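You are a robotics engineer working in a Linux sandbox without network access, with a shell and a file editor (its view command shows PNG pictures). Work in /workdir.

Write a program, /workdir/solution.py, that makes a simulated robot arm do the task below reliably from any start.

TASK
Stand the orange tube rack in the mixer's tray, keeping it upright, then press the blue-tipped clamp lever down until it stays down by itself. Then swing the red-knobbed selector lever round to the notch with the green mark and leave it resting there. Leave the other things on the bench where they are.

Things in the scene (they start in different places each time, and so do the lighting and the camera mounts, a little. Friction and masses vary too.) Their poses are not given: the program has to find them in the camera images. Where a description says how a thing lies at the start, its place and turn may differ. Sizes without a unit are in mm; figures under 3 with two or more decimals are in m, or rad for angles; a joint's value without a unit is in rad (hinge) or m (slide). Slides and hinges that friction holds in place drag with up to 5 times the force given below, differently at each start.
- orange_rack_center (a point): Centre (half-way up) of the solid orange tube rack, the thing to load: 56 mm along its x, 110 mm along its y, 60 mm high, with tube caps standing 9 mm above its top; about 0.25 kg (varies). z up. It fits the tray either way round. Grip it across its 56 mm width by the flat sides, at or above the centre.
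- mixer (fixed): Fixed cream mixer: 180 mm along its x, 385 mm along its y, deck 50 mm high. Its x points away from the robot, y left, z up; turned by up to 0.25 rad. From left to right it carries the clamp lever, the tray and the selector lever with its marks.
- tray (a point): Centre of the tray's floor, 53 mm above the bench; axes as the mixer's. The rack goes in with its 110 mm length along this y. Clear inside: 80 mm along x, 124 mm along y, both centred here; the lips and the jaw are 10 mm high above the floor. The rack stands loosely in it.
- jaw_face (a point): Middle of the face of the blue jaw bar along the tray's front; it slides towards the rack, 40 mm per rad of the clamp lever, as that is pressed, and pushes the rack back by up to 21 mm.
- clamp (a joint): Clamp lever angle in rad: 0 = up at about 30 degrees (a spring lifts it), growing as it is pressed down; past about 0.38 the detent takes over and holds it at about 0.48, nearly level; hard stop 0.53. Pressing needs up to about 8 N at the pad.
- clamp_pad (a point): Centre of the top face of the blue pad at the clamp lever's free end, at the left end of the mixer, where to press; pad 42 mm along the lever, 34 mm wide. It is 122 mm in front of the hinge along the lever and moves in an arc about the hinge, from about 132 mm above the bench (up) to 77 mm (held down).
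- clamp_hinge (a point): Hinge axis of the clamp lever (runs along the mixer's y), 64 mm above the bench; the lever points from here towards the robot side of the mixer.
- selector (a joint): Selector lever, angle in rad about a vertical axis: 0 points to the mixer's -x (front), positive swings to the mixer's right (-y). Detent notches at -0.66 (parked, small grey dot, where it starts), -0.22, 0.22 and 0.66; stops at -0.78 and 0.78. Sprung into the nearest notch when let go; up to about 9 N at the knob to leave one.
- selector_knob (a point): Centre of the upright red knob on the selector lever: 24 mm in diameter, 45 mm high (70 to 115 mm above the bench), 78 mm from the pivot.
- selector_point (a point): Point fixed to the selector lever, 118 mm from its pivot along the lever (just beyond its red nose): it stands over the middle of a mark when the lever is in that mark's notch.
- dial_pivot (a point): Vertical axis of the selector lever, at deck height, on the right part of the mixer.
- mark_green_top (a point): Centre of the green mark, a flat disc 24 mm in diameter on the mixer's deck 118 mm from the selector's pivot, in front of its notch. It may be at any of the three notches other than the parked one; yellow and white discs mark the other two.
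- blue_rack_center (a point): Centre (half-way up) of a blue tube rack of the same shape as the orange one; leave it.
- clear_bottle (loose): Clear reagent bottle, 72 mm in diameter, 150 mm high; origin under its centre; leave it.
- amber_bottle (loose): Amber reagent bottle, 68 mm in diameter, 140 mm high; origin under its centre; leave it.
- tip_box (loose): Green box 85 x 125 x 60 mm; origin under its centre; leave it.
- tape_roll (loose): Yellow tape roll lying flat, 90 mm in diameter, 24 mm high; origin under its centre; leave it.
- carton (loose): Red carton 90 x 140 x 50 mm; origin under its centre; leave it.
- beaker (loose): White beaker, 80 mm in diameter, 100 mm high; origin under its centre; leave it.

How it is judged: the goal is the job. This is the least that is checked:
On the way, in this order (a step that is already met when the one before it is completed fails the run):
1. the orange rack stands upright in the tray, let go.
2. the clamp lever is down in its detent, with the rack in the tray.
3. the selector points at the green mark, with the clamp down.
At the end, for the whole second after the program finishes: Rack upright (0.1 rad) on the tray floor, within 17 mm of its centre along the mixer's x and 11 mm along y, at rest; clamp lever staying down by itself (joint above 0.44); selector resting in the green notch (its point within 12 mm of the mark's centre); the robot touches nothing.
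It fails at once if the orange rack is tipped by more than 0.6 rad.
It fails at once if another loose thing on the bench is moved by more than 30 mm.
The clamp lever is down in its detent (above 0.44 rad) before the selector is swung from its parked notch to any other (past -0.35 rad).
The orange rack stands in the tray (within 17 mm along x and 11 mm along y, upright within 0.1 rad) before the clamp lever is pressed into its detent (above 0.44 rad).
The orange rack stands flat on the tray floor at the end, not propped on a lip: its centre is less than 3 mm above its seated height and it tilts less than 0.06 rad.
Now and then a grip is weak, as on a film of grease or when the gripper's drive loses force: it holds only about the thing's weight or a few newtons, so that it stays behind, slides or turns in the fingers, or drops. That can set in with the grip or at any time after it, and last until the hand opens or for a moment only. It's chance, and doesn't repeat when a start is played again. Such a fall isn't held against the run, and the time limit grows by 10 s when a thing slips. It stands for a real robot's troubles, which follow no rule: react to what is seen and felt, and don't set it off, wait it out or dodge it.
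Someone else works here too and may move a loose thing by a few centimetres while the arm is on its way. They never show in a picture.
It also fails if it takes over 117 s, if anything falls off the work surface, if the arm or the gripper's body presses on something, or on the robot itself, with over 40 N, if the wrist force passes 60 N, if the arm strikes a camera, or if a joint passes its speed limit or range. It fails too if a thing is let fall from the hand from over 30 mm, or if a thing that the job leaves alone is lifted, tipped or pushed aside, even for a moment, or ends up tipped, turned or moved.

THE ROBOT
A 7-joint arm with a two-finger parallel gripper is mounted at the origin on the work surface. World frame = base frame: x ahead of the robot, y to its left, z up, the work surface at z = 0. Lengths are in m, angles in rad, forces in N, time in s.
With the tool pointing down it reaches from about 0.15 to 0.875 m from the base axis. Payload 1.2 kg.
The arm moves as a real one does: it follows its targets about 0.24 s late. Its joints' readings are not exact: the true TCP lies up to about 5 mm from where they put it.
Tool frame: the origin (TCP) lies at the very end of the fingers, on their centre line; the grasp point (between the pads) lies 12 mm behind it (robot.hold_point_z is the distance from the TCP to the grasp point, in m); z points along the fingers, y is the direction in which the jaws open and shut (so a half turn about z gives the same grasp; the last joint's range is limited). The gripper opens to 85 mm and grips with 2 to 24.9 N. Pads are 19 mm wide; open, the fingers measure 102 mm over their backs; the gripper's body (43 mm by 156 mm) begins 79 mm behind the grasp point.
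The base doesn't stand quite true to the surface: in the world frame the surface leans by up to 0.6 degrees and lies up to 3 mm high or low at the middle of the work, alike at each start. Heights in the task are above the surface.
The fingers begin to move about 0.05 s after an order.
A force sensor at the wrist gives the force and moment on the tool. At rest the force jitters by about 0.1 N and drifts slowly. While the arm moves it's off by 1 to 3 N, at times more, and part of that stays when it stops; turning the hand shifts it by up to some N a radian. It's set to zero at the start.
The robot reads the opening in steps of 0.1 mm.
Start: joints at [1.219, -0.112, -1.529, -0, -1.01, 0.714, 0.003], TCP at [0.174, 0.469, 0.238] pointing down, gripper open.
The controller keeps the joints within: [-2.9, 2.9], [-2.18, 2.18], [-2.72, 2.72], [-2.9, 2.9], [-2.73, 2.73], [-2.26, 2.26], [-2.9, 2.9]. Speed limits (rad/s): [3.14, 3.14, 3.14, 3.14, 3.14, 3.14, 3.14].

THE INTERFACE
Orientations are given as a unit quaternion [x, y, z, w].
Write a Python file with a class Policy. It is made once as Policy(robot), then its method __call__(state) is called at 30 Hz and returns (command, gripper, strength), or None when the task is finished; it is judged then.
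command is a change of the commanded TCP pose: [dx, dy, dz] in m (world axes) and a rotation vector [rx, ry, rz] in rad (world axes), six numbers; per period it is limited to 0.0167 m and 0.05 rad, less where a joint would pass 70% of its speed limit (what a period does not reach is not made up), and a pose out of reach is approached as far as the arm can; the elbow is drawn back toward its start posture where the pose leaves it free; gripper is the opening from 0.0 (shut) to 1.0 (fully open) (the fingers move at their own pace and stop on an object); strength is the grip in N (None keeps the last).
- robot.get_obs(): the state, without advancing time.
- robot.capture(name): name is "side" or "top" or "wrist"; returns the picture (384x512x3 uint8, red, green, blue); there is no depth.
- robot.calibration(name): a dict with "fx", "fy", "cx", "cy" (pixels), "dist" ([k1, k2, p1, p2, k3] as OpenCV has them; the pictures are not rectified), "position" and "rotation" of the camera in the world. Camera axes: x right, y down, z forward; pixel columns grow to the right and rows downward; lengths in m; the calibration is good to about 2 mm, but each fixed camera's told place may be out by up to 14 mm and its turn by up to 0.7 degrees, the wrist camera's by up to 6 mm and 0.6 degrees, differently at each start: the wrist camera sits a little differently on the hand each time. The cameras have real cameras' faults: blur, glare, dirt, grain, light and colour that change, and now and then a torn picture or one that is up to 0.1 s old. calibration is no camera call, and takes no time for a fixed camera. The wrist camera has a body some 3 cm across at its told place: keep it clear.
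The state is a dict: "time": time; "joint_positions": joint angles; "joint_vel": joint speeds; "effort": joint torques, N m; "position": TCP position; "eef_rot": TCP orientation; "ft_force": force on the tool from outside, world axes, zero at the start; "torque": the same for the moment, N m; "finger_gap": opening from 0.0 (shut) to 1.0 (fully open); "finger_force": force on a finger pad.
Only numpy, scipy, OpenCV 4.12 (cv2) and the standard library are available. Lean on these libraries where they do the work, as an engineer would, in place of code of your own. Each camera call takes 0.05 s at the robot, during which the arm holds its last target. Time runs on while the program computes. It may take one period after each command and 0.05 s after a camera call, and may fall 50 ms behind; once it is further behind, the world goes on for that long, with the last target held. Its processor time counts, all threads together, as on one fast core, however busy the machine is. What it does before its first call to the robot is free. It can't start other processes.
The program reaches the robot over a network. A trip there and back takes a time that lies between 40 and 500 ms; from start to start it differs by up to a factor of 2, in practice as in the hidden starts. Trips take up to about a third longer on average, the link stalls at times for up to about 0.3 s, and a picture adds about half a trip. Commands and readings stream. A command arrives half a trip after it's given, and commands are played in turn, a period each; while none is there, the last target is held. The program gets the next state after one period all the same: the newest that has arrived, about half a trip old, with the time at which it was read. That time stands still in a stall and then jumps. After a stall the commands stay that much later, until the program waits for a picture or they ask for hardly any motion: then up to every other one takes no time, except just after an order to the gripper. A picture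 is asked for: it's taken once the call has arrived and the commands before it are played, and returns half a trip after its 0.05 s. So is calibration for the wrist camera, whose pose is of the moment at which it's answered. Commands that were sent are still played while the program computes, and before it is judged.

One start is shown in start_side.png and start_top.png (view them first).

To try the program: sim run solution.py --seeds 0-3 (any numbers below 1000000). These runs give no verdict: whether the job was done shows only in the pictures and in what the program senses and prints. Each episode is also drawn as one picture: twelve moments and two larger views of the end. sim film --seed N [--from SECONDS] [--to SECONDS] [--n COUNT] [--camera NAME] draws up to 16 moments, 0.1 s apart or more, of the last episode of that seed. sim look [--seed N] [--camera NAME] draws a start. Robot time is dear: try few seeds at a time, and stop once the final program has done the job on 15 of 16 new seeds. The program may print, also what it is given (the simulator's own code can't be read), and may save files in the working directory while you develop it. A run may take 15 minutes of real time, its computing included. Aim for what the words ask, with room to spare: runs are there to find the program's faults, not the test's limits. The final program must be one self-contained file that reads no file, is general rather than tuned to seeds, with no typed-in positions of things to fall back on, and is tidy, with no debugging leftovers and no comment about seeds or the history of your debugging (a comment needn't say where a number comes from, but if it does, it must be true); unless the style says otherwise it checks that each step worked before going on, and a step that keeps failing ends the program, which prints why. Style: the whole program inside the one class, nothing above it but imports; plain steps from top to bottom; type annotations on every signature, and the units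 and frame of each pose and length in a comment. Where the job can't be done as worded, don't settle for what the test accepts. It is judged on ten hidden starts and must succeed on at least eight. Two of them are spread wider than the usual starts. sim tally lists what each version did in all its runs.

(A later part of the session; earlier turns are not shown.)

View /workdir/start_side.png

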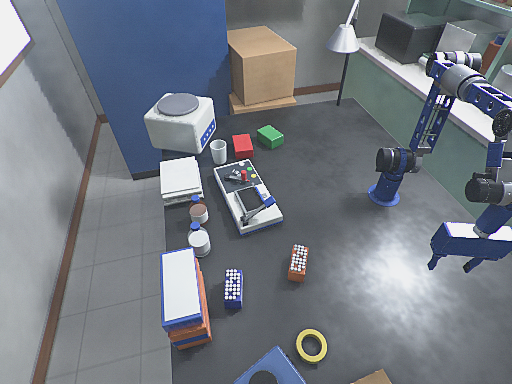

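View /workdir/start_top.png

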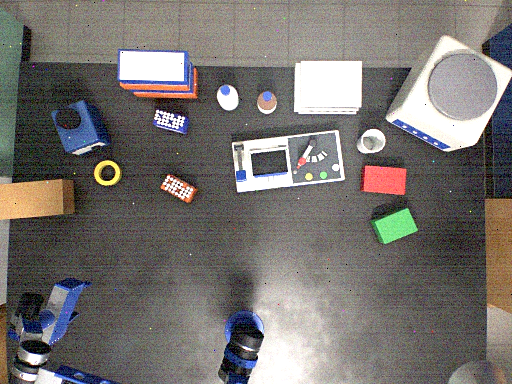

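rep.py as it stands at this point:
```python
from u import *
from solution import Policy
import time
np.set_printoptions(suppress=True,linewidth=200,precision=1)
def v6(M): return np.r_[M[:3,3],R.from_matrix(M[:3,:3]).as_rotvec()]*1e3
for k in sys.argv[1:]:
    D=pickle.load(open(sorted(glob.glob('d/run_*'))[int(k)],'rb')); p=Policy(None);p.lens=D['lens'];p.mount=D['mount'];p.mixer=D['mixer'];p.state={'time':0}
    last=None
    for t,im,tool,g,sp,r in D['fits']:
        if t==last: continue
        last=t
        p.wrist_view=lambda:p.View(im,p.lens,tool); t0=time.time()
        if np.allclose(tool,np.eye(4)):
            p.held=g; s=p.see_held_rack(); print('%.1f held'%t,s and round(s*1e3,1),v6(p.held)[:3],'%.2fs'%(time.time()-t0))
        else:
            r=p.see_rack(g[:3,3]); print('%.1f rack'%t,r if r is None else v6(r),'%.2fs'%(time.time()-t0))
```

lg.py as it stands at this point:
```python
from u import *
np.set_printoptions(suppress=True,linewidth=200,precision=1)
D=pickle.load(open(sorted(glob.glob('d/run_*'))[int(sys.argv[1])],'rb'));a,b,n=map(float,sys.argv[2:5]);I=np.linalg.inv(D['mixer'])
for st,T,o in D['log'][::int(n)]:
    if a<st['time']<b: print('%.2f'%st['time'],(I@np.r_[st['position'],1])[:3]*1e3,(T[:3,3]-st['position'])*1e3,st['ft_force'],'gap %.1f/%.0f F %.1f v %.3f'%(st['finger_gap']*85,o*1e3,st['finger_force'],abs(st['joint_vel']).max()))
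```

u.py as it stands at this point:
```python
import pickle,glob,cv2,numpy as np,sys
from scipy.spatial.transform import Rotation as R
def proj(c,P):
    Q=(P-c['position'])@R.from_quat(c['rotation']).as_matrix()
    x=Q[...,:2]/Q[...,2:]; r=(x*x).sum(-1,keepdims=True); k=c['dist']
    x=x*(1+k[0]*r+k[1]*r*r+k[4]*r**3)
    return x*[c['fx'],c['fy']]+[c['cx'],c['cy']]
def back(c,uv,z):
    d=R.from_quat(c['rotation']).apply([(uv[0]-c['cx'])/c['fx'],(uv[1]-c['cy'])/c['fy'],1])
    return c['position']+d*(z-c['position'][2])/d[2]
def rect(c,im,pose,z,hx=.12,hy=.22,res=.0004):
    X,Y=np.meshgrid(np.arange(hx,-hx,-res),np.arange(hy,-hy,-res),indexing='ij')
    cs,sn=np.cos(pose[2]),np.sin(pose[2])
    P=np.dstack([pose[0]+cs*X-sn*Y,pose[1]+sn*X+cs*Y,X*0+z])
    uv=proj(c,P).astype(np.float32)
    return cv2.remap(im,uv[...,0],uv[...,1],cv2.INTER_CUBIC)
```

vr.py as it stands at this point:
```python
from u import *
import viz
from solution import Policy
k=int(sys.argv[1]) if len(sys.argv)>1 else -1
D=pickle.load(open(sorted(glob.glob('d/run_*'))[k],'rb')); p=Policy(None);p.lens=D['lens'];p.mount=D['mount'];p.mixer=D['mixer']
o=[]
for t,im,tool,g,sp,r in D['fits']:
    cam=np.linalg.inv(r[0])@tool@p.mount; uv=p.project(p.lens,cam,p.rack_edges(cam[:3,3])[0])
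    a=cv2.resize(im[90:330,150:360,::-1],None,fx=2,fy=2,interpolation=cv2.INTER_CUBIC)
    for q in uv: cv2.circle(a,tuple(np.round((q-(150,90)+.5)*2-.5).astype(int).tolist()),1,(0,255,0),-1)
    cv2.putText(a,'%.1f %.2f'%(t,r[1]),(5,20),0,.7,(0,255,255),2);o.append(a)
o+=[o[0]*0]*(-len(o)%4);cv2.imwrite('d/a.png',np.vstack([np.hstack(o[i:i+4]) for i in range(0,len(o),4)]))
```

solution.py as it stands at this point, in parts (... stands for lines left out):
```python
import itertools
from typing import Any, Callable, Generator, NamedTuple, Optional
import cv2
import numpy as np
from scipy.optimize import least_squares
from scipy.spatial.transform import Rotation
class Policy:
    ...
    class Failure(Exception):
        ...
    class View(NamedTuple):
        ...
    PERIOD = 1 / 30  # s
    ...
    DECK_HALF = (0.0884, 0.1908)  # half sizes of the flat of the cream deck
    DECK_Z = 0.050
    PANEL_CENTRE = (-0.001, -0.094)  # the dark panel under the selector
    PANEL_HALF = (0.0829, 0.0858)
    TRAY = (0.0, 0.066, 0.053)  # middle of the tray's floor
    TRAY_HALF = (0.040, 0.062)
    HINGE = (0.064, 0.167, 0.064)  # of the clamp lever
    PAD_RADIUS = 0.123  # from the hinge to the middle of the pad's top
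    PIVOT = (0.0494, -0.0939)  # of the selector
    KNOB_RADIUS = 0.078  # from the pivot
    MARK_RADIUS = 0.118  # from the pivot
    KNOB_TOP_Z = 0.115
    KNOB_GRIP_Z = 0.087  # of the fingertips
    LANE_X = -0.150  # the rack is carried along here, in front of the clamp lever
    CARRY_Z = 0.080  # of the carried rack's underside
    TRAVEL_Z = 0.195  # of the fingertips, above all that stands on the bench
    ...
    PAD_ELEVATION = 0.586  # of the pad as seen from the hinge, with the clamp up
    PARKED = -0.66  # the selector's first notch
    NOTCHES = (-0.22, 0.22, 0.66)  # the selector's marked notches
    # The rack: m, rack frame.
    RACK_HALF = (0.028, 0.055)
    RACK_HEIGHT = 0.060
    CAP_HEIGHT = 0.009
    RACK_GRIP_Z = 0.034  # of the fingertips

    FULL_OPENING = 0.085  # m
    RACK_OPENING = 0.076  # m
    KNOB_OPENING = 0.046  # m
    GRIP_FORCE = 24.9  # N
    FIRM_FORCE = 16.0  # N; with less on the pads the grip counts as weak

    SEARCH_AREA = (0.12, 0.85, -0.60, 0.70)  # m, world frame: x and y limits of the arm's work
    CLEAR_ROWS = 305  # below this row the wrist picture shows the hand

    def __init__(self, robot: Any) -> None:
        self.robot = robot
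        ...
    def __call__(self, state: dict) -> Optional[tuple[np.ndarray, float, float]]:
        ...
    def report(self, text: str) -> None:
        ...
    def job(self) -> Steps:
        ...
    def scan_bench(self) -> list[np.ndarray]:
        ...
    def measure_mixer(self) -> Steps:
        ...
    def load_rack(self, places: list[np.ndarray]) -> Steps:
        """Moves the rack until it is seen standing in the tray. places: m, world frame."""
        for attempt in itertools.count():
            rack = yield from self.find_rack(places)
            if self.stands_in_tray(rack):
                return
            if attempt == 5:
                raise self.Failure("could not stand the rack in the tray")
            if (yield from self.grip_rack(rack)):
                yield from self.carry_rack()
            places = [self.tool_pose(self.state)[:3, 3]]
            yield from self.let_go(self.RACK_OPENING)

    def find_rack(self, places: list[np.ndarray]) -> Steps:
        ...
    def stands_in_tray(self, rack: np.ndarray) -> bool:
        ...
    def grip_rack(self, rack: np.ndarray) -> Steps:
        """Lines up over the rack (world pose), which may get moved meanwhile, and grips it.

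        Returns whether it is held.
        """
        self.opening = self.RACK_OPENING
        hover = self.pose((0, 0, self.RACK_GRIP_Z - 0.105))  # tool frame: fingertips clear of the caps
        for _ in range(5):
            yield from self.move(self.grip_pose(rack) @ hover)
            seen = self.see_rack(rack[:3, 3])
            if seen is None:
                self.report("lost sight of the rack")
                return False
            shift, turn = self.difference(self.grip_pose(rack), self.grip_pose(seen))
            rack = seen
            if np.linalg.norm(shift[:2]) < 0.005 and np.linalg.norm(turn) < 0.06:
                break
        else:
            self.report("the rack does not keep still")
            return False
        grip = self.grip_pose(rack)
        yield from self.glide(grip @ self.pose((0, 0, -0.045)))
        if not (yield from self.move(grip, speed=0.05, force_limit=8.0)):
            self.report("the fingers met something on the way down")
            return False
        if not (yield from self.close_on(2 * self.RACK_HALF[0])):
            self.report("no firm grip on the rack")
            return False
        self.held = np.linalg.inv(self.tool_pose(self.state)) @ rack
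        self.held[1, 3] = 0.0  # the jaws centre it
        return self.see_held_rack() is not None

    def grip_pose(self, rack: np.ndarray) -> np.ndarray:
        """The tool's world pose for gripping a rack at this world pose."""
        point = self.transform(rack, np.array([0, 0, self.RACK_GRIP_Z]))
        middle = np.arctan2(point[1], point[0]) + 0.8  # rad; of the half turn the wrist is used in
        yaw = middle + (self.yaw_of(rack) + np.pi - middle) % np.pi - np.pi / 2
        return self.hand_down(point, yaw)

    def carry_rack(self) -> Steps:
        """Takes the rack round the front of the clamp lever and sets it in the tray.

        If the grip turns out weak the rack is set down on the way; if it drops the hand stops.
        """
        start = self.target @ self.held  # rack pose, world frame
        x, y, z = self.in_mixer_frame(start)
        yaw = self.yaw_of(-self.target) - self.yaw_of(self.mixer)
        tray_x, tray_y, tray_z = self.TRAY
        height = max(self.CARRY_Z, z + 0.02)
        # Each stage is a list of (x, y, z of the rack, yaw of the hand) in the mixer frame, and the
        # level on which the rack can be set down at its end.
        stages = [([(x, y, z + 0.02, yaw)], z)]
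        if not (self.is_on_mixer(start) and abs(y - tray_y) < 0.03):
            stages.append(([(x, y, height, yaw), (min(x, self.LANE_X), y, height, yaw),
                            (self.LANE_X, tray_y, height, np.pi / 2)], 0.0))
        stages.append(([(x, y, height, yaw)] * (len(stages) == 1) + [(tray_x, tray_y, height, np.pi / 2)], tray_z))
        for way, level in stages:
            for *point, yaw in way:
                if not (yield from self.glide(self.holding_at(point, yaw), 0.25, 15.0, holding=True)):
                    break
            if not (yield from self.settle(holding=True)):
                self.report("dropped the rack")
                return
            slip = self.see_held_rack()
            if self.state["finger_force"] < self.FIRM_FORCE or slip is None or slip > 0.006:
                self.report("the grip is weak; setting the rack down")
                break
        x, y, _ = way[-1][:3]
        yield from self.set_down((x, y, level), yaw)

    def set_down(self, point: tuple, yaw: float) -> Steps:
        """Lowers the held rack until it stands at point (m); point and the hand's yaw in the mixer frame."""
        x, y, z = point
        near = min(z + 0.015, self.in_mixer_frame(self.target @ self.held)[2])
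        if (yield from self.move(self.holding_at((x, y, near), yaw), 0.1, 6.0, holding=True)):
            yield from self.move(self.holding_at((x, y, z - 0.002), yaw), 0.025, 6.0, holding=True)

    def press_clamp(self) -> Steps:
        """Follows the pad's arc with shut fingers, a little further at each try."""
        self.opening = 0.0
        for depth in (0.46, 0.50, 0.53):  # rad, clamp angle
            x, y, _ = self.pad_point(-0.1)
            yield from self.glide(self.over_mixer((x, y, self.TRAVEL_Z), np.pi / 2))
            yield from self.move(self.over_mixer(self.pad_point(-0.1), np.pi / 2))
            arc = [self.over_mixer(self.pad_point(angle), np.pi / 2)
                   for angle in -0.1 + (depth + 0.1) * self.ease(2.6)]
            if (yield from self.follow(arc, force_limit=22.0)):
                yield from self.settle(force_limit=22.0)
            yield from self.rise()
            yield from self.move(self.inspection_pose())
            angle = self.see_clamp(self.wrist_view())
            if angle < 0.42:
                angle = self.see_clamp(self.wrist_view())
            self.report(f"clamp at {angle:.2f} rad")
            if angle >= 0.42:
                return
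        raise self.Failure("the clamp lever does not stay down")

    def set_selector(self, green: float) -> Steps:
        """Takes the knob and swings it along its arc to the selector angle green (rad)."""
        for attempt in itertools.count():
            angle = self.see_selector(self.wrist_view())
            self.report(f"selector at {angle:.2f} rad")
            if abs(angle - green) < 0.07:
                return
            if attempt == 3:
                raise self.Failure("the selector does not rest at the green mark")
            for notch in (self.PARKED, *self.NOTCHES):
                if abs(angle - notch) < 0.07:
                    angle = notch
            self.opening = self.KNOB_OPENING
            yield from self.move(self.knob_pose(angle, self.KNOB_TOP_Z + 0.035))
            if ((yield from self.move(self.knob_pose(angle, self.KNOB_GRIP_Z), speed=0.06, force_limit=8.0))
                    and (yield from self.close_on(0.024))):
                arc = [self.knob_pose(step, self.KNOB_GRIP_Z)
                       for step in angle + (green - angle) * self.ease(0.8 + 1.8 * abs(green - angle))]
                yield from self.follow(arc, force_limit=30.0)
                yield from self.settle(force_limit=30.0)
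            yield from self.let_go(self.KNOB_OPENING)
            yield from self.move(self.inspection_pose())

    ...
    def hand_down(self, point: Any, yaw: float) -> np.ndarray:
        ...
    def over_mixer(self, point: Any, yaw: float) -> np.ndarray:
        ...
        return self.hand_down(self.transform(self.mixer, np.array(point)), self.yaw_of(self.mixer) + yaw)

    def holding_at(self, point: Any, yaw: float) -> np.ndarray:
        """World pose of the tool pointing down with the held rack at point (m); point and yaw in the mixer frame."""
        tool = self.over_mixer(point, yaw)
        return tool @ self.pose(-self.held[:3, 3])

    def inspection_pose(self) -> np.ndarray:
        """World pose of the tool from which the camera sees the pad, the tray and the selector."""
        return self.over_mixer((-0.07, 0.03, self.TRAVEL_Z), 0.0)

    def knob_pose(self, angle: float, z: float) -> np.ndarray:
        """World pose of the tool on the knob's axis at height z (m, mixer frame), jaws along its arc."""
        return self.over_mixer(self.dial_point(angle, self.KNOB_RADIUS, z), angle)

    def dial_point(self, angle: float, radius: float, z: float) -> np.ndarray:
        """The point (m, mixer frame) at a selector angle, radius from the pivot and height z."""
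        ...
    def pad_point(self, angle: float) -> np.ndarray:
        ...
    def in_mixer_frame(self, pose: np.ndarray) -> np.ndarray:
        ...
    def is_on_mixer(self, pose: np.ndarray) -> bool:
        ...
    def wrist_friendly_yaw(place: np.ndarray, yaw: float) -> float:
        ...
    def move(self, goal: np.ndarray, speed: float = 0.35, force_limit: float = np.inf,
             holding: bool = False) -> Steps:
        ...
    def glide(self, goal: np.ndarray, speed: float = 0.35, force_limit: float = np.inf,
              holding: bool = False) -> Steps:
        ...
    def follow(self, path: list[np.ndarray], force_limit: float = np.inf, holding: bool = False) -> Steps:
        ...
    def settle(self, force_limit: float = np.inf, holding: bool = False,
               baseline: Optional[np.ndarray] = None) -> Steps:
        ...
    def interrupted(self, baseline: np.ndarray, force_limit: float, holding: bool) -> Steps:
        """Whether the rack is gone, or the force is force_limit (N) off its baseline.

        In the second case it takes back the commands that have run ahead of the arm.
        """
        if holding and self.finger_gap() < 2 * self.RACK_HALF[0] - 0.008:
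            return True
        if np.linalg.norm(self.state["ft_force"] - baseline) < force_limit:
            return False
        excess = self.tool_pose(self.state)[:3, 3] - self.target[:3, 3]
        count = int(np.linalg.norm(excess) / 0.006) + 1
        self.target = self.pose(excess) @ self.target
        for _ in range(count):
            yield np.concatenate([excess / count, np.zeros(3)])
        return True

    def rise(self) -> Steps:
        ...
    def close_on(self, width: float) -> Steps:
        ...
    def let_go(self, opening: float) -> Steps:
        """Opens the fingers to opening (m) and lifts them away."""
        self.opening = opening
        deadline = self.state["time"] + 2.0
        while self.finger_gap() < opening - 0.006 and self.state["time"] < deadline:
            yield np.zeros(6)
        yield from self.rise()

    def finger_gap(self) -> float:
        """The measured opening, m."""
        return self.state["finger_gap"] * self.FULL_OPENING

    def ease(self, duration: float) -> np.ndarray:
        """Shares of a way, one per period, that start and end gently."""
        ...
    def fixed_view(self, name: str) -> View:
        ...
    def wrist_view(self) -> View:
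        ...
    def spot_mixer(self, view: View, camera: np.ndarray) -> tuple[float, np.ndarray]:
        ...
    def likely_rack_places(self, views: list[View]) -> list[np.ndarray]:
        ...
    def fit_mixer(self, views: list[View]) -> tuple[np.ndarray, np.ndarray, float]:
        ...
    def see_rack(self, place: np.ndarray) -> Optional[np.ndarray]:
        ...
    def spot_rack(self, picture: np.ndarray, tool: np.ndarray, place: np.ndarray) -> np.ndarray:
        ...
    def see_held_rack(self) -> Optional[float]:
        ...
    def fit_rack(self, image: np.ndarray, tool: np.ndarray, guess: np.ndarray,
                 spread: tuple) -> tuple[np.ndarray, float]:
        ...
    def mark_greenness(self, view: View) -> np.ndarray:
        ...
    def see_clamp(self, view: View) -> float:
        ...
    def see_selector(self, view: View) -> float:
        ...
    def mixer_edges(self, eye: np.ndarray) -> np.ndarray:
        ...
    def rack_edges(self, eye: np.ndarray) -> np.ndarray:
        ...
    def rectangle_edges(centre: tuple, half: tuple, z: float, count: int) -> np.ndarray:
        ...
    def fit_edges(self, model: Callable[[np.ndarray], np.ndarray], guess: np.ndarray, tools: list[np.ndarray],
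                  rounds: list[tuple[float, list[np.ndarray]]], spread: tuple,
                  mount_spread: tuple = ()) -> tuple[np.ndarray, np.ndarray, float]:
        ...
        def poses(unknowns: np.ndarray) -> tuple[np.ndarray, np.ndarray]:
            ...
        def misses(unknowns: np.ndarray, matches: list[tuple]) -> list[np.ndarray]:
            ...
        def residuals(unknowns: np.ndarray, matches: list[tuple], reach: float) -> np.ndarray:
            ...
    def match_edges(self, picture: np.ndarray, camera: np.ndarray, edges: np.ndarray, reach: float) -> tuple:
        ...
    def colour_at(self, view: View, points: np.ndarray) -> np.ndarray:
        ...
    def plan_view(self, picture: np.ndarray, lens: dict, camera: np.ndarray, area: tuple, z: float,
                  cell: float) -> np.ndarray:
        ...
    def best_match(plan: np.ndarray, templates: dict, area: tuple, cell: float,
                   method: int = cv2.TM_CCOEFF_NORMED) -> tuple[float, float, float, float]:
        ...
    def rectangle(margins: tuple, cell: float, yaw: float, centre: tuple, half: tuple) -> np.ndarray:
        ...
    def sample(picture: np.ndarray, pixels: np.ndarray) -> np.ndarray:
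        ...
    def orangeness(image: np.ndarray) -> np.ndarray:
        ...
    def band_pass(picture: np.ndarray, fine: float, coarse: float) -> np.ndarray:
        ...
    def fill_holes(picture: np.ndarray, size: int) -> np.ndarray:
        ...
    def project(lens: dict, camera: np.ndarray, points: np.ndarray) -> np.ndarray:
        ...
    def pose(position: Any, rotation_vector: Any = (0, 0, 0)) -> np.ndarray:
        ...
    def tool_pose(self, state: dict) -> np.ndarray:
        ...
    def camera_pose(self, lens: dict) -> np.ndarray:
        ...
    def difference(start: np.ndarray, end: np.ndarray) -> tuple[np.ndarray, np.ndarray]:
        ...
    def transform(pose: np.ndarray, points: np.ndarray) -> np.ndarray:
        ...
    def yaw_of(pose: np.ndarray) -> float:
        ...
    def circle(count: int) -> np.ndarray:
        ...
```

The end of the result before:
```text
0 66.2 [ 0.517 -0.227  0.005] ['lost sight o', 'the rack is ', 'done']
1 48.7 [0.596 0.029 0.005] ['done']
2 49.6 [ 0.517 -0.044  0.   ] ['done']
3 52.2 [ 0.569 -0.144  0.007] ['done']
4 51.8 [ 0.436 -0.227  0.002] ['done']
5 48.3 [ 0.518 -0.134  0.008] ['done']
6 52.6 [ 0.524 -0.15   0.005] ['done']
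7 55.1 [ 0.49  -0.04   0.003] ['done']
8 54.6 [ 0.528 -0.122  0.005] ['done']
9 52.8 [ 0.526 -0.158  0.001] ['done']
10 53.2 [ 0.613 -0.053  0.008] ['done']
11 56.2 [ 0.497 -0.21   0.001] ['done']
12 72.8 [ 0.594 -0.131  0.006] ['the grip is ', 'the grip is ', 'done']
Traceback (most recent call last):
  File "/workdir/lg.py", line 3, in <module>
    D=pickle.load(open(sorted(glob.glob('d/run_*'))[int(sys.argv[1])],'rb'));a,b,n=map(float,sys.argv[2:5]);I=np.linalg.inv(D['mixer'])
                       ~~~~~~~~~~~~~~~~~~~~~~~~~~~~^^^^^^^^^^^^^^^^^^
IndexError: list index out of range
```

```bash
cd /workdir; k=12; python3 rep.py $k; python3 lg.py $k 17 33.5 6
```

```text
12.1 rack [387.3 421.3   8.1  -2.5   3.7 770.4] 0.07s
14.1 rack [369.4 411.3   6.7   1.9   0.5 771.6] 0.07s
15.6 rack [370.1 411.3   6.2   0.9   0.4 767. ] 0.06s
18.9 held 2.3 [ 0.7 -2.2 32.9] 0.12s
20.4 held 19.3 [ 0.1 -2.2 52.1] 0.12s
24.7 rack [372.3 412.    6.9  -0.4   0.1 766.9] 0.06s
26.5 rack [371.8 412.6   6.6   1.6   0.7 767.8] 0.07s
29.8 held 2.5 [ 1.5 -2.1 32.8] 0.12s
31.3 held 19.0 [ 0.9 -2.1 51.7] 0.12s
35.5 rack [374.9 414.3   6.1  -0.3   0.2 766. ] 0.06s
37.3 rack [374.4 414.8   6.7   1.3   0.5 766.1] 0.07s
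40.5 held 2.4 [ 1.5 -2.1 32.8] 0.12s
42.1 held 0.3 [ 1.6 -2.1 33. ] 0.12s
47.0 held 0.5 [ 1.7 -2.  33.4] 0.12s
49.2 held 1.4 [ 2.  -2.1 34.6] 0.12s
54.4 rack [583.3 -64.9  58.7  -6.6  12.9 134.9] 0.07s
17.13 [-149.6  567.6   56.4] [  0.7   0.4 -20.5] [-0.4  2.6  0. ] gap 76.0/76 F 0.0 v 0.055
17.38 [-149.7  567.5   44.9] [  0.8   0.4 -11.6] [-1.1  2.5 -0.4] gap 76.0/76 F 0.0 v 0.045
17.53 [-149.6  567.5   39.5] [ 0.7  0.4 -6.2] [-0.8  2.4 -0.1] gap 76.0/76 F 0.0 v 0.038
17.77 [-149.7  567.5   33.6] [ 0.7  0.4 -0.3] [-0.9  2.4  0.4] gap 76.0/76 F 0.0 v 0.016
17.98 [-149.6  567.6   32.2] [0.7 0.4 1. ] [-1.   3.   0.1] gap 76.0/0 F 0.0 v 0.003
18.13 [-149.6  567.6   32. ] [0.7 0.4 1.3] [-1.1  2.7  0.1] gap 76.0/0 F 0.0 v 0.002
18.35 [-149.8  567.4   31.9] [0.9 0.5 1.4] [-1.4  2.6  0.6] gap 58.6/0 F 0.1 v 0.164
19.13 [-149.8  567.4   31.8] [0.8 0.5 4. ] [-1.3  2.3  0.2] gap 56.1/0 F 18.1 v 0.001
19.32 [-149.8  567.4   31.8] [ 0.8  0.5 20.8] [-1.2  2.3  0.8] gap 56.1/0 F 18.1 v 0.001
19.54 [-149.8  567.4   31.8] [ 0.8  0.5 21.4] [-0.9  2.5 -0.2] gap 56.1/0 F 18.1 v 0.070
19.73 [-152.8  564.9   40.1] [ 3.4  3.4 13.2] [-1.5  2.6 -1.4] gap 56.1/0 F 18.1 v 0.069
19.93 [-149.5  567.7   48.8] [0.6 0.2 4.5] [-0.8  2.5 -1.9] gap 56.1/0 F 18.1 v 0.032
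20.67 [-149.6  567.6   51.8] [ 1.1 -0.   1.5] [-0.9  2.8 -1.6] gap 56.0/0 F 18.1 v 0.001
20.86 [-149.6  567.6   51.8] [ 1.1 -0.   1.4] [-1.   3.  -1.7] gap 56.0/0 F 18.1 v 0.001
21.07 [-149.5  567.4   51.9] [1.  0.2 1.4] [-1.1  2.9 -1.7] gap 56.0/0 F 18.1 v 0.002
21.27 [-149.4  567.2   51.8] [ 0.8  0.3 -1.4] [-1.3  3.  -1.8] gap 56.0/0 F 18.1 v 0.001
21.47 [-149.4  567.2   51.9] [ 0.8  0.4 -1.4] [-1.3  3.  -1.6] gap 56.0/0 F 18.1 v 0.001
21.64 [-149.3  567.1   51.8] [ 0.8  0.4 -1.4] [-1.2  3.  -1.8] gap 56.0/0 F 18.1 v 0.009
21.88 [-148.6  567.6   52. ] [ 0.1 -0.1 -1.5] [-1.1  2.9 -1.5] gap 56.0/76 F 18.1 v 0.016
22.07 [-147.7  568.4   51.7] [-0.7 -1.  -1.3] [-1.   2.9 -0.4] gap 58.9/76 F 0.0 v 0.099
22.25 [-147.7  568.3   50.3] [-0.7 -1.   1. ] [-1.4  3.1 -0.3] gap 74.9/76 F 0.0 v 0.023
22.47 [-148.4  567.7   49.3] [-0.1 -0.3 33.1] [-1.   2.8 -0.2] gap 76.0/76 F 0.0 v 0.006
22.67 [-148.7  567.4   49.1] [ 0.2  0.  87.4] [-0.9  2.6 -0.3] gap 76.0/76 F 0.0 v 0.023
22.87 [-153.2  563.7   58.9] [  4.1   4.4 124.1] [-1.4  2.4 -1.5] gap 76.0/76 F 0.0 v 0.181
23.06 [-149.1  567.2  101.3] [ 2.5 -1.8 93.2] [-1.3  1.1  0.5] gap 76.0/76 F 0.0 v 0.339
23.27 [-147.8  568.3  153.2] [ 22.  -24.8  41.3] [-1.2  2.2  0.4] gap 76.0/76 F 0.0 v 0.328
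23.46 [-147.9  567.4  182.5] [ 39.8 -43.   12. ] [-1.5  3.1  0.1] gap 76.0/76 F 0.0 v 0.119
23.65 [-140.5  555.1  190. ] [ 31.3 -32.3   4.5] [-1.3  2.7 -0.1] gap 76.0/76 F 0.0 v 0.223
23.86 [-123.7  531.4  192. ] [ 11.5 -11.1   2.5] [-0.1  2.3 -0.8] gap 76.0/76 F 0.0 v 0.247
24.07 [-115.4  519.5  192.7] [ 1.6 -0.5  1.8] [-0.8  2.3 -0.5] gap 76.0/76 F 0.0 v 0.062
24.27 [-115.9  520.3  192.9] [ 2.3 -1.2  1.7] [-0.8  3.1 -0.3] gap 76.0/76 F 0.0 v 0.018
24.95 [-114.6  518.5  193.1] [ -9.6  11.  -19.2] [-1.   2.9 -0. ] gap 76.0/76 F 0.0 v 0.002
25.17 [-114.5  518.5  193.1] [-25.6  29.8 -57.1] [-1.1  2.8  0. ] gap 76.0/76 F 0.0 v 0.031
25.33 [-113.2  520.8  187.4] [-38.6  41.4 -80. ] [-0.8  2.3  0.1] gap 76.0/76 F 0.0 v 0.176
25.52 [-125.8  538.5  159.2] [-24.7  26.7 -54.3] [-0.6  2.4 -0.6] gap 76.0/76 F 0.0 v 0.254
25.75 [-141.   559.6  121.9] [ -6.8   8.  -17. ] [-1.5  2.7 -0.9] gap 76.0/76 F 0.0 v 0.150
25.94 [-144.7  565.5  109.1] [-2.3  2.6 -4.2] [-1.   2.7 -0.8] gap 76.0/76 F 0.0 v 0.042
26.73 [-145.2  566.5  105.2] [-0.1  0.2 -3.4] [-1.   2.8 -0.2] gap 76.0/76 F 0.0 v 0.002
26.91 [-145.3  566.6  105.2] [ -1.9   1.9 -24.1] [-1.1  2.8 -0. ] gap 76.0/76 F 0.0 v 0.001
27.12 [-145.3  567.1  101.7] [ -2.    1.5 -24.3] [-0.6  2.  -0.1] gap 76.0/76 F 0.0 v 0.060
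27.31 [-146.5  567.9   88.5] [ -0.7   0.9 -16.6] [-0.9  3.3  0.1] gap 76.0/76 F 0.0 v 0.092
27.54 [-147.3  568.8   77.9] [  0.2   0.1 -14.5] [-1.   2.6 -0.2] gap 76.0/76 F 0.0 v 0.037
27.74 [-147.3  569.2   72.4] [  0.3  -0.3 -18.8] [-0.9  2.7 -0.1] gap 76.0/76 F 0.0 v 0.038
27.93 [-147.4  569.2   65.1] [  0.3  -0.3 -20.8] [-1.4  2.5 -0.3] gap 76.0/76 F 0.0 v 0.050
28.13 [-147.4  569.2   56.2] [  0.4  -0.3 -19.1] [-1.3  2.1 -0. ] gap 76.0/76 F 0.0 v 0.054
28.32 [-147.5  569.2   47.3] [  0.4  -0.3 -13.6] [-0.8  3.1 -0.5] gap 76.0/76 F 0.0 v 0.052
28.52 [-147.5  569.2   39.2] [ 0.5 -0.2 -5.6] [-0.8  2.6 -0.4] gap 76.0/76 F 0.0 v 0.040
28.73 [-147.6  569.1   33.8] [ 0.5 -0.2 -0.2] [-0.9  2.6 -0.4] gap 76.0/76 F 0.0 v 0.019
28.90 [-147.5  569.2   32.4] [ 0.4 -0.3  1.2] [-1.3  2.5 -0.2] gap 76.0/0 F 0.0 v 0.005
29.13 [-147.5  569.2   31.9] [ 0.4 -0.3  1.7] [-0.8  2.7 -0.4] gap 74.6/0 F 0.0 v 0.001
29.34 [-148.3  568.6   31.8] [1.1 0.5 1.8] [-1.4  2.6  0.3] gap 56.1/0 F 24.9 v 0.029
30.07 [-148.   568.8   31.8] [ 0.9  0.2 10.1] [-1.2  2.5  0. ] gap 56.1/0 F 9.8 v 0.002
30.26 [-148.   568.8   31.8] [ 0.9  0.2 21.8] [-1.2  2.6 -0. ] gap 56.1/0 F 9.8 v 0.001
30.47 [-149.4  567.6   32.8] [ 2.1  1.6 20.8] [-0.7  2.5 -1.6] gap 56.1/0 F 9.8 v 0.109
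30.64 [-150.4  566.7   43.2] [ 3.   2.5 10.4] [-0.5  2.4 -1. ] gap 56.1/0 F 9.8 v 0.055
30.83 [-148.5  568.3   49.5] [1.3 0.7 4.1] [-0.8  2.5 -0.8] gap 56.1/0 F 9.8 v 0.016
31.60 [-147.7  569.1   51.7] [ 1.  -0.5  1.9] [-1.5  2.7 -1. ] gap 56.1/0 F 9.8 v 0.001
31.80 [-147.7  569.1   51.7] [ 1.  -0.5  1.9] [-1.3  2.6 -1. ] gap 56.1/0 F 9.8 v 0.003
31.98 [-147.6  569.1   51.7] [ 0.9 -0.6  1.1] [-1.5  2.6 -1. ] gap 56.1/0 F 9.8 v 0.001
32.19 [-147.6  569.2   51.7] [ 0.9 -0.6 -1.2] [-1.2  2.8 -1.1] gap 56.1/0 F 9.8 v 0.004
32.38 [-147.4  569.2   51.8] [ 0.8 -0.7 -1.2] [-1.5  2.6 -0.7] gap 56.1/0 F 9.8 v 0.012
32.54 [-146.5  569.7   51.8] [-0.1 -1.3 -1.3] [-1.6  2.8 -0.5] gap 56.1/0 F 9.8 v 0.012
32.79 [-145.8  570.1   51.9] [-0.7 -1.7 -1.4] [-1.7  2.4  0.5] gap 56.1/76 F 9.8 v 0.002
32.98 [-144.5  571.    50.8] [-1.9 -2.8 -0.3] [-0.9  2.9  0.1] gap 65.2/76 F 0.0 v 0.028
33.19 [-146.3  569.4   49.2] [-0.3 -1.  12.9] [-0.6  2.4 -0.5] gap 75.8/76 F 0.0 v 0.005
33.40 [-146.7  569.    48.8] [ 0.  -0.6 59.7] [-0.9  2.6 -0.5] gap 76.0/76 F 0.0 v 0.005
```

```bash
cd /workdir; python3 - <<'E'
from u import *
for f in sorted(glob.glob('d/run_*')):
    D=pickle.load(open(f,'rb')); F=np.array([s['finger_force'] for s,_,o in D['log'] if o==0 and abs(s['finger_gap']*85-56)<1 and s['finger_force']>1]); print(np.percentile(F,[0,1,5,50]).round(1),end=' ')
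s=open('solution.py').read()
def cut(a,b,new):
    global s
    i=s.index(a); j=s.index(b,i); s=s[:i]+new+s[j:]
def rep(a,b):
    global s
    assert a in s,a
    s=s.replace(a,b)
rep('''            if (yield from self.grip_rack(rack)):
                yield from self.carry_rack()
            places = [self.tool_pose(self.state)[:3, 3]]
''','''            places = [rack[:3, 3]]
            if (yield from self.grip_rack(rack)):
                places = [(yield from self.carry_rack())]
''')
cut('''        self.held = np.linalg.inv(self.tool_pose(self.state)) @ rack''','''    def grip_pose''','''        self.held = self.squared_by_jaws(np.linalg.inv(self.tool_pose(self.state)) @ rack)
        if self.see_held_rack() is None or self.state["finger_force"] < self.FIRM_FORCE:
            self.report("the grip is not sound")
            return False
        return True

    @staticmethod
    def squared_by_jaws(rack: np.ndarray) -> np.ndarray:
        """A rack pose (tool frame) once the jaws have centred it and laid its sides on the pads."""
        across = np.array([0.0, np.sign(rack[1, 0]), 0.0])
        along = rack[:3, 1] * (1, 0, 1) / np.linalg.norm(rack[::2, 1])
        squared = np.eye(4)
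        squared[:3] = np.column_stack([across, along, np.cross(across, along), rack[:3, 3] * (1, 0, 1)])
        return squared

''')
cut("    def carry_rack(","    def set_down",'''    def carry_rack(self) -> Steps:
        """Takes the rack round the front of the clamp lever and sets it in the tray.

        If the grip turns out weak the rack is set down at the next stop, to be gripped anew.
        Returns where it was left or dropped (m, world frame).
        """
        start = self.target @ self.held  # rack pose, world frame
        x, y, z = self.in_mixer_frame(start)
        yaw = self.yaw_of(-self.target) - self.yaw_of(self.mixer)
        tray_x, tray_y, tray_z = self.TRAY
        height = max(self.CARRY_Z, z + 0.02)
        # Waypoints are (x, y, z of the rack, yaw of the hand) in the mixer frame.
        raised = (x, y, height, yaw)
        to_lane = [raised, (min(x, self.LANE_X), y, height, yaw), (self.LANE_X, tray_y, height, np.pi / 2)]
        over_tray = (tray_x, tray_y, height, np.pi / 2)
        # Each stage is a way and the level on which the rack can be set down at its end.
        if self.is_on_mixer(start) and abs(y - tray_y) < 0.03:
            stages = [([raised], z), ([over_tray], tray_z)]
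        else:
            stages = [([(x, y, z + 0.02, yaw)], z), (to_lane, 0.0), ([over_tray], tray_z)]
        for way, level in stages:
            if not (yield from self.carry_along(way)):
                self.report("dropped the rack")
                return self.state["position"]
            slip = self.see_held_rack()
            if self.state["finger_force"] < self.FIRM_FORCE or slip is None or slip > 0.006:
                self.report("the grip is weak; setting the rack down")
                break
        x, y, _, yaw = way[-1]
        yield from self.set_down((x, y, level), yaw)
        return self.state["position"]

    def carry_along(self, way: list[tuple]) -> Steps:
        """Moves through waypoints as carry_rack gives them; returns whether the rack is still held."""
        for *point, yaw in way:
            if not (yield from self.glide(self.holding_at(point, yaw), 0.28, force_limit=30.0, holding=True)):
                if self.rack_gone():
                    return False
                raise self.Failure("the carried rack ran into something")
        return (yield from self.settle(holding=True))

''')
rep("if holding and self.finger_gap() < 2 * self.RACK_HALF[0] - 0.008:","if holding and self.rack_gone():")
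rep('''    def finger_gap(''','''    def rack_gone(self) -> bool:
        """Whether the fingers have shut further than the rack's sides would let them."""
        return self.finger_gap() < 2 * self.RACK_HALF[0] - 0.004

    def finger_gap(''')
rep("FIRM_FORCE = 16.0","FIRM_FORCE = 21.0"); rep("RACK_OPENING = 0.076","RACK_OPENING = 0.074")
rep("opening - 0.006 and","opening - 0.004 and")
cut("    def inspection_pose","    def knob_pose","")
cut("            yield from self.move(self.inspection_pose())\n            angle = self.see_clamp","        raise self.Failure(\"the clamp",'''            yield from self.move(self.over_mixer((-0.08, 0.07, self.TRAVEL_Z), 0.0))
            for _ in range(2):
                angle = self.see_clamp(self.wrist_view())
                self.report(f"clamp at {angle:.2f} rad")
                if angle > 0.44:
                    return
''')
rep('''            angle = self.see_selector(self.wrist_view())
''','''            yield from self.move(self.over_mixer((-0.08, self.PIVOT[1], self.TRAVEL_Z), 0.0))
            angle = self.see_selector(self.wrist_view())
''')
rep('''            yield from self.move(self.inspection_pose())
''','')
open('solution.py','w').write(s)
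E
cat > inj.py <<'E'

import os as _os
_C=Policy
class Policy(_C):
    MODE='@@'
    n=0; k=0
    def __call__(s,st):
        o=super().__call__(st)
        if o is None: return o
        if s.opening==0 and abs(s.finger_gap()-.056)<.002 and s.n==0:
            x,y,z=s.in_mixer_frame(s.tool_pose(st))
            if (s.MODE=='lane' and z>.1 and y<.24) or (s.MODE=='tray' and z>.1 and x>-.035 and y<.1): s.n=1; s.report('INJECT')
        if 0<s.n<8: s.n+=1; return o[0],.75,o[2]
        return o
    def set_down(s,p,yaw):
        s.k+=1
        if s.MODE=='lip':
            if s.k==1: p=(p[0],p[1]+.016,p[2])
            if s.k==2: p=(p[0]+.020,p[1],p[2])
        yield from super().set_down(p,yaw)
E
for m in lane:13 tray:14 lip:15; do (cat solution.py tail.py; sed "s/@@/${m%:*}/" inj.py) > devi.py; sim run devi.py --seeds ${m#*:}; done
```

```text
[ 7.4  7.4  7.4 24.9] [24.7 24.9 24.9 24.9] [24.9 24.9 24.9 24.9] [24.7 24.9 24.9 24.9] [ 1.5 24.9 24.9 24.9] [24.9 24.9 24.9 24.9] [24.9 24.9 24.9 24.9] [24.9 24.9 24.9 24.9] [24.9 24.9 24.9 24.9] [24.8 24.9 24.9 24.9] [24.8 24.8 24.8 24.9] [24.9 24.9 24.9 24.9] [ 9.8  9.8  9.8 24.9] seed 13: ran (64.43 s, 1.12 s of it while the program computed)
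  peaks (forces smoothed over 0.04 s; joint_speed as a share of its limit): {'wrist_N': 6.16, 'joint_speed': 0.46}; upsets: ['orange_rack was moved 32 mm at 3.0 s']
  printed:
      8.4 s  mixer measured (96% of its edges), green at -0.22 rad
     20.3 s  INJECT
     21.1 s  dropped the rack
     41.8 s  rack [-0.7 -1.  -0.9] mm off the tray's middle, tilt 0.012 rad
     51.0 s  clamp at 0.49 rad
     53.2 s  selector at -0.68 rad
     62.9 s  selector at -0.23 rad
     62.9 s  done
seed 13 drawn, picture: /workdir/pics/film_20_13.png
1 run
seed 14: ran (50.83 s, 0.77 s of it while the program computed)
  peaks (forces smoothed over 0.04 s; joint_speed as a share of its limit): {'wrist_N': 6.2, 'joint_speed': 0.43}
  printed:
      7.5 s  mixer measured (95% of its edges), green at 0.22 rad
     24.6 s  INJECT
     25.4 s  the grip is weak; setting the rack down
     28.5 s  rack [-0.3  2.6 -4.1] mm off the tray's middle, tilt 0.003 rad
     37.4 s  clamp at 0.52 rad
     39.2 s  selector at -0.68 rad
     49.4 s  selector at 0.24 rad
     49.4 s  done
seed 14 drawn, picture: /workdir/pics/film_21_14.png
1 run
seed 15: ran (94.71 s, 2.35 s of it while the program computed)
  peaks (forces smoothed over 0.04 s; joint_speed as a share of its limit): {'wrist_N': 12.48, 'joint_speed': 0.46}
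  printed:
      8.1 s  mixer measured (97% of its edges), green at 0.22 rad
     30.0 s  rack [ 0.2 13.2 -0.4] mm off the tray's middle, tilt 0.052 rad
     36.8 s  the grip is not sound
     39.9 s  rack [ 0.2 13.  -0.8] mm off the tray's middle, tilt 0.047 rad
     56.0 s  rack [20.6 11.5  7.4] mm off the tray's middle, tilt 0.019 rad
     71.1 s  rack [ 1.3  7.5 -2. ] mm off the tray's middle, tilt 0.047 rad
     80.5 s  clamp at 0.48 rad
     82.6 s  selector at -0.69 rad
     93.2 s  selector at 0.24 rad
     93.2 s  done
seed 15 drawn, picture: /workdir/pics/film_22_15.png
1 run
```

```bash
cd /workdir; python3 - <<'E'
from u import *
np.set_printoptions(suppress=True,linewidth=200,precision=1)
D=pickle.load(open(sorted(glob.glob('d/run_*'))[-1],'rb'))
def v6(M): return np.r_[M[:3,3],M[2,0],M[2,1]]*1e3
for t,im,tool,g,sp,r in D['fits']:
    if t>24:
        I=np.eye(4) if np.allclose(tool,np.eye(4)) else np.linalg.inv(D['mixer'])
        print('%.1f'%t,sp[2:4],v6(I@g),v6(I@r[0]),round(r[1],2))
E
python3 lg.py -1 33 37.5 8;  sed -i 's/^o=\[\]/o=[];D["fits"]=[f for f in D["fits"] if f[0]>float(sys.argv[2]) and f[4][3]!=.15]/' vr.py; python3 vr.py -1 29
```

View /workdir/d/a.png

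```text
24.4 (0.02, 0.002) [ 0.1  0.1 34.5  0.3  4.9] [-0.1  0.2 36.1  0.5  4.4] 0.84
24.4 (0.02, 0.15) [ 0.1  0.1 34.5  0.3  4.9] [ -0.2   0.2  35.1   0.5 -19.6] 0.83
30.0 (0.002, 0.02) [ 0.8 76.9 53.4 -1.1 -4.6] [  0.2  79.2  52.6   8.7 -51.5] 1.0
31.8 (0.002, 0.02) [ 0.2 79.2 53.4 -1.1 -4.6] [  0.4  68.1  54.1  -2.9 -47.2] 0.84
33.2 (0.002, 0.02) [-0.4 80.3 53.4 -1.1 -4.6] [  0.2  71.4  54.5   0.  -45.9] 0.9
36.8 (0.02, 0.002) [-1.1  0.  33.4  0.  41.6] [ 4.   0.1 33.   0.2 42.3] 0.8
36.8 (0.02, 0.15) [-1.1  0.  33.4  0.  41.6] [ 3.7  0.2 33.5 -0.2 74.2] 0.82
39.9 (0.002, 0.02) [ 0.7 77.2 53.4 -1.1 -4.6] [  0.2  79.   52.2   8.7 -46.3] 0.97
41.9 (0.002, 0.02) [-0.2 81.  53.4 -1.1 -4.6] [ -0.3  68.2  54.4  10.1 -34.6] 0.87
43.3 (0.002, 0.02) [-0.7 78.4 53.4 -1.1 -4.6] [  0.6  70.9  54.7  -4.  -39.4] 0.9
46.5 (0.02, 0.002) [-0.7  0.  33.3  0.  35. ] [ 3.6  0.1 32.2  0.  35.7] 0.8
46.5 (0.02, 0.15) [-0.7  0.  33.3  0.  35. ] [ 3.6  0.1 34.   0.2 82.9] 0.8
48.1 (0.02, 0.002) [ 3.6  0.1 32.2  0.  35.7] [ 3.7  0.1 32.7 -0.  36.7] 0.87
48.1 (0.02, 0.15) [ 3.6  0.1 32.2  0.  35.7] [ 3.9  0.2 34.4  0.1 74.6] 0.84
49.4 (0.02, 0.002) [ 3.7  0.1 32.7 -0.  36.7] [ 3.7  0.2 32.7  0.  37.4] 0.87
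49.4 (0.02, 0.15) [ 3.7  0.1 32.7 -0.  36.7] [ 3.9  0.2 34.5  0.1 72. ] 0.86
56.0 (0.002, 0.02) [22.5 76.8 53.4 -1.1 -4.6] [20.6 77.5 60.4 16.3  9.6] 1.0
57.8 (0.002, 0.02) [20.6 77.5 53.4 -1.1 -4.6] [20.9 69.3 55.4  6.   6.1] 0.97
59.3 (0.002, 0.02) [21.  77.6 53.4 -1.1 -4.6] [21.3 72.  55.7  4.3  9.2] 0.98
62.6 (0.02, 0.002) [  0.1   0.   34.1   0.  -13.6] [  2.9   0.2  28.4   0.  -12.9] 0.91
62.6 (0.02, 0.15) [  0.1   0.   34.1   0.  -13.6] [ 2.9  0.2 28.9 -0.1  4.4] 0.88
64.3 (0.02, 0.002) [  2.9   0.2  28.4   0.  -12.9] [  3.    0.2  28.5   0.2 -12.4] 0.88
64.3 (0.02, 0.15) [  2.9   0.2  28.4   0.  -12.9] [ 2.9  0.1 29.   0.1  7.6] 0.85
65.9 (0.02, 0.002) [  3.    0.2  28.5   0.2 -12.4] [  3.6   0.2  30.5   0.4 -12.9] 0.88
65.9 (0.02, 0.15) [  3.    0.2  28.5   0.2 -12.4] [  3.5   0.2  29.9   0.4 -28.6] 0.88
71.1 (0.002, 0.02) [ 2.  71.4 53.3 -1.1 -4.6] [  1.3  73.5  51.    8.5 -45.8] 0.95
33.56 [ -0.1  67.  158.4] [  0.7   1.7 -19.4] [-0.2  0.2  0.7] gap 74.0/74 F 0.0 v 0.004
33.83 [ -0.8  66.7 155.6] [  1.5   2.6 -23.9] [-0.3 -0.   0.2] gap 74.0/74 F 0.0 v 0.082
34.09 [ -0.5  68.4 139. ] [  0.9   1.  -16.2] [-0.7 -0.5 -0.4] gap 74.0/74 F 0.0 v 0.064
34.26 [ -0.1  69.4 133.5] [  0.3   0.2 -23.3] [-1.   0.3  0.5] gap 74.0/74 F 0.0 v 0.037
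34.61 [ -0.2  70.  122.6] [  0.3  -0.4 -24.8] [-0.5  0.   0.7] gap 74.0/74 F 0.0 v 0.037
34.89 [  0.1  70.1 115.2] [ -0.   -0.4 -25.5] [-0.2  0.4  0.1] gap 74.0/74 F 0.0 v 0.058
35.16 [ -0.   70.1 103.3] [  0.1  -0.4 -14.8] [-0.4  0.1  0.3] gap 74.0/74 F 0.0 v 0.061
35.39 [-0.  70.1 94.1] [ 0.2 -0.3 -5.6] [-0.1  0.3  0.3] gap 74.0/74 F 0.0 v 0.044
35.65 [-0.  70.1 89. ] [ 0.2 -0.3 -0.5] [-0.2  0.   0.4] gap 74.0/0 F 0.0 v 0.011
35.97 [ 0.  70.2 88. ] [ 0.1 -0.3  0.5] [-0.4  0.1  0.6] gap 73.9/0 F 0.0 v 0.001
36.20 [ 0.1 70.1 87.9] [ 0.  -0.3  0.6] [-0.3  0.2  0.6] gap 56.1/0 F 24.9 v 0.001
37.23 [ 0.2 70.2 87.9] [-0.1 -0.3  0.6] [-0.4  0.1  1. ] gap 56.1/74 F 10.9 v 0.002
37.46 [-0.1 70.1 87.7] [ 0.3 -0.3  0.8] [-0.1 -0.1  0.4] gap 67.2/74 F 0.0 v 0.009
```

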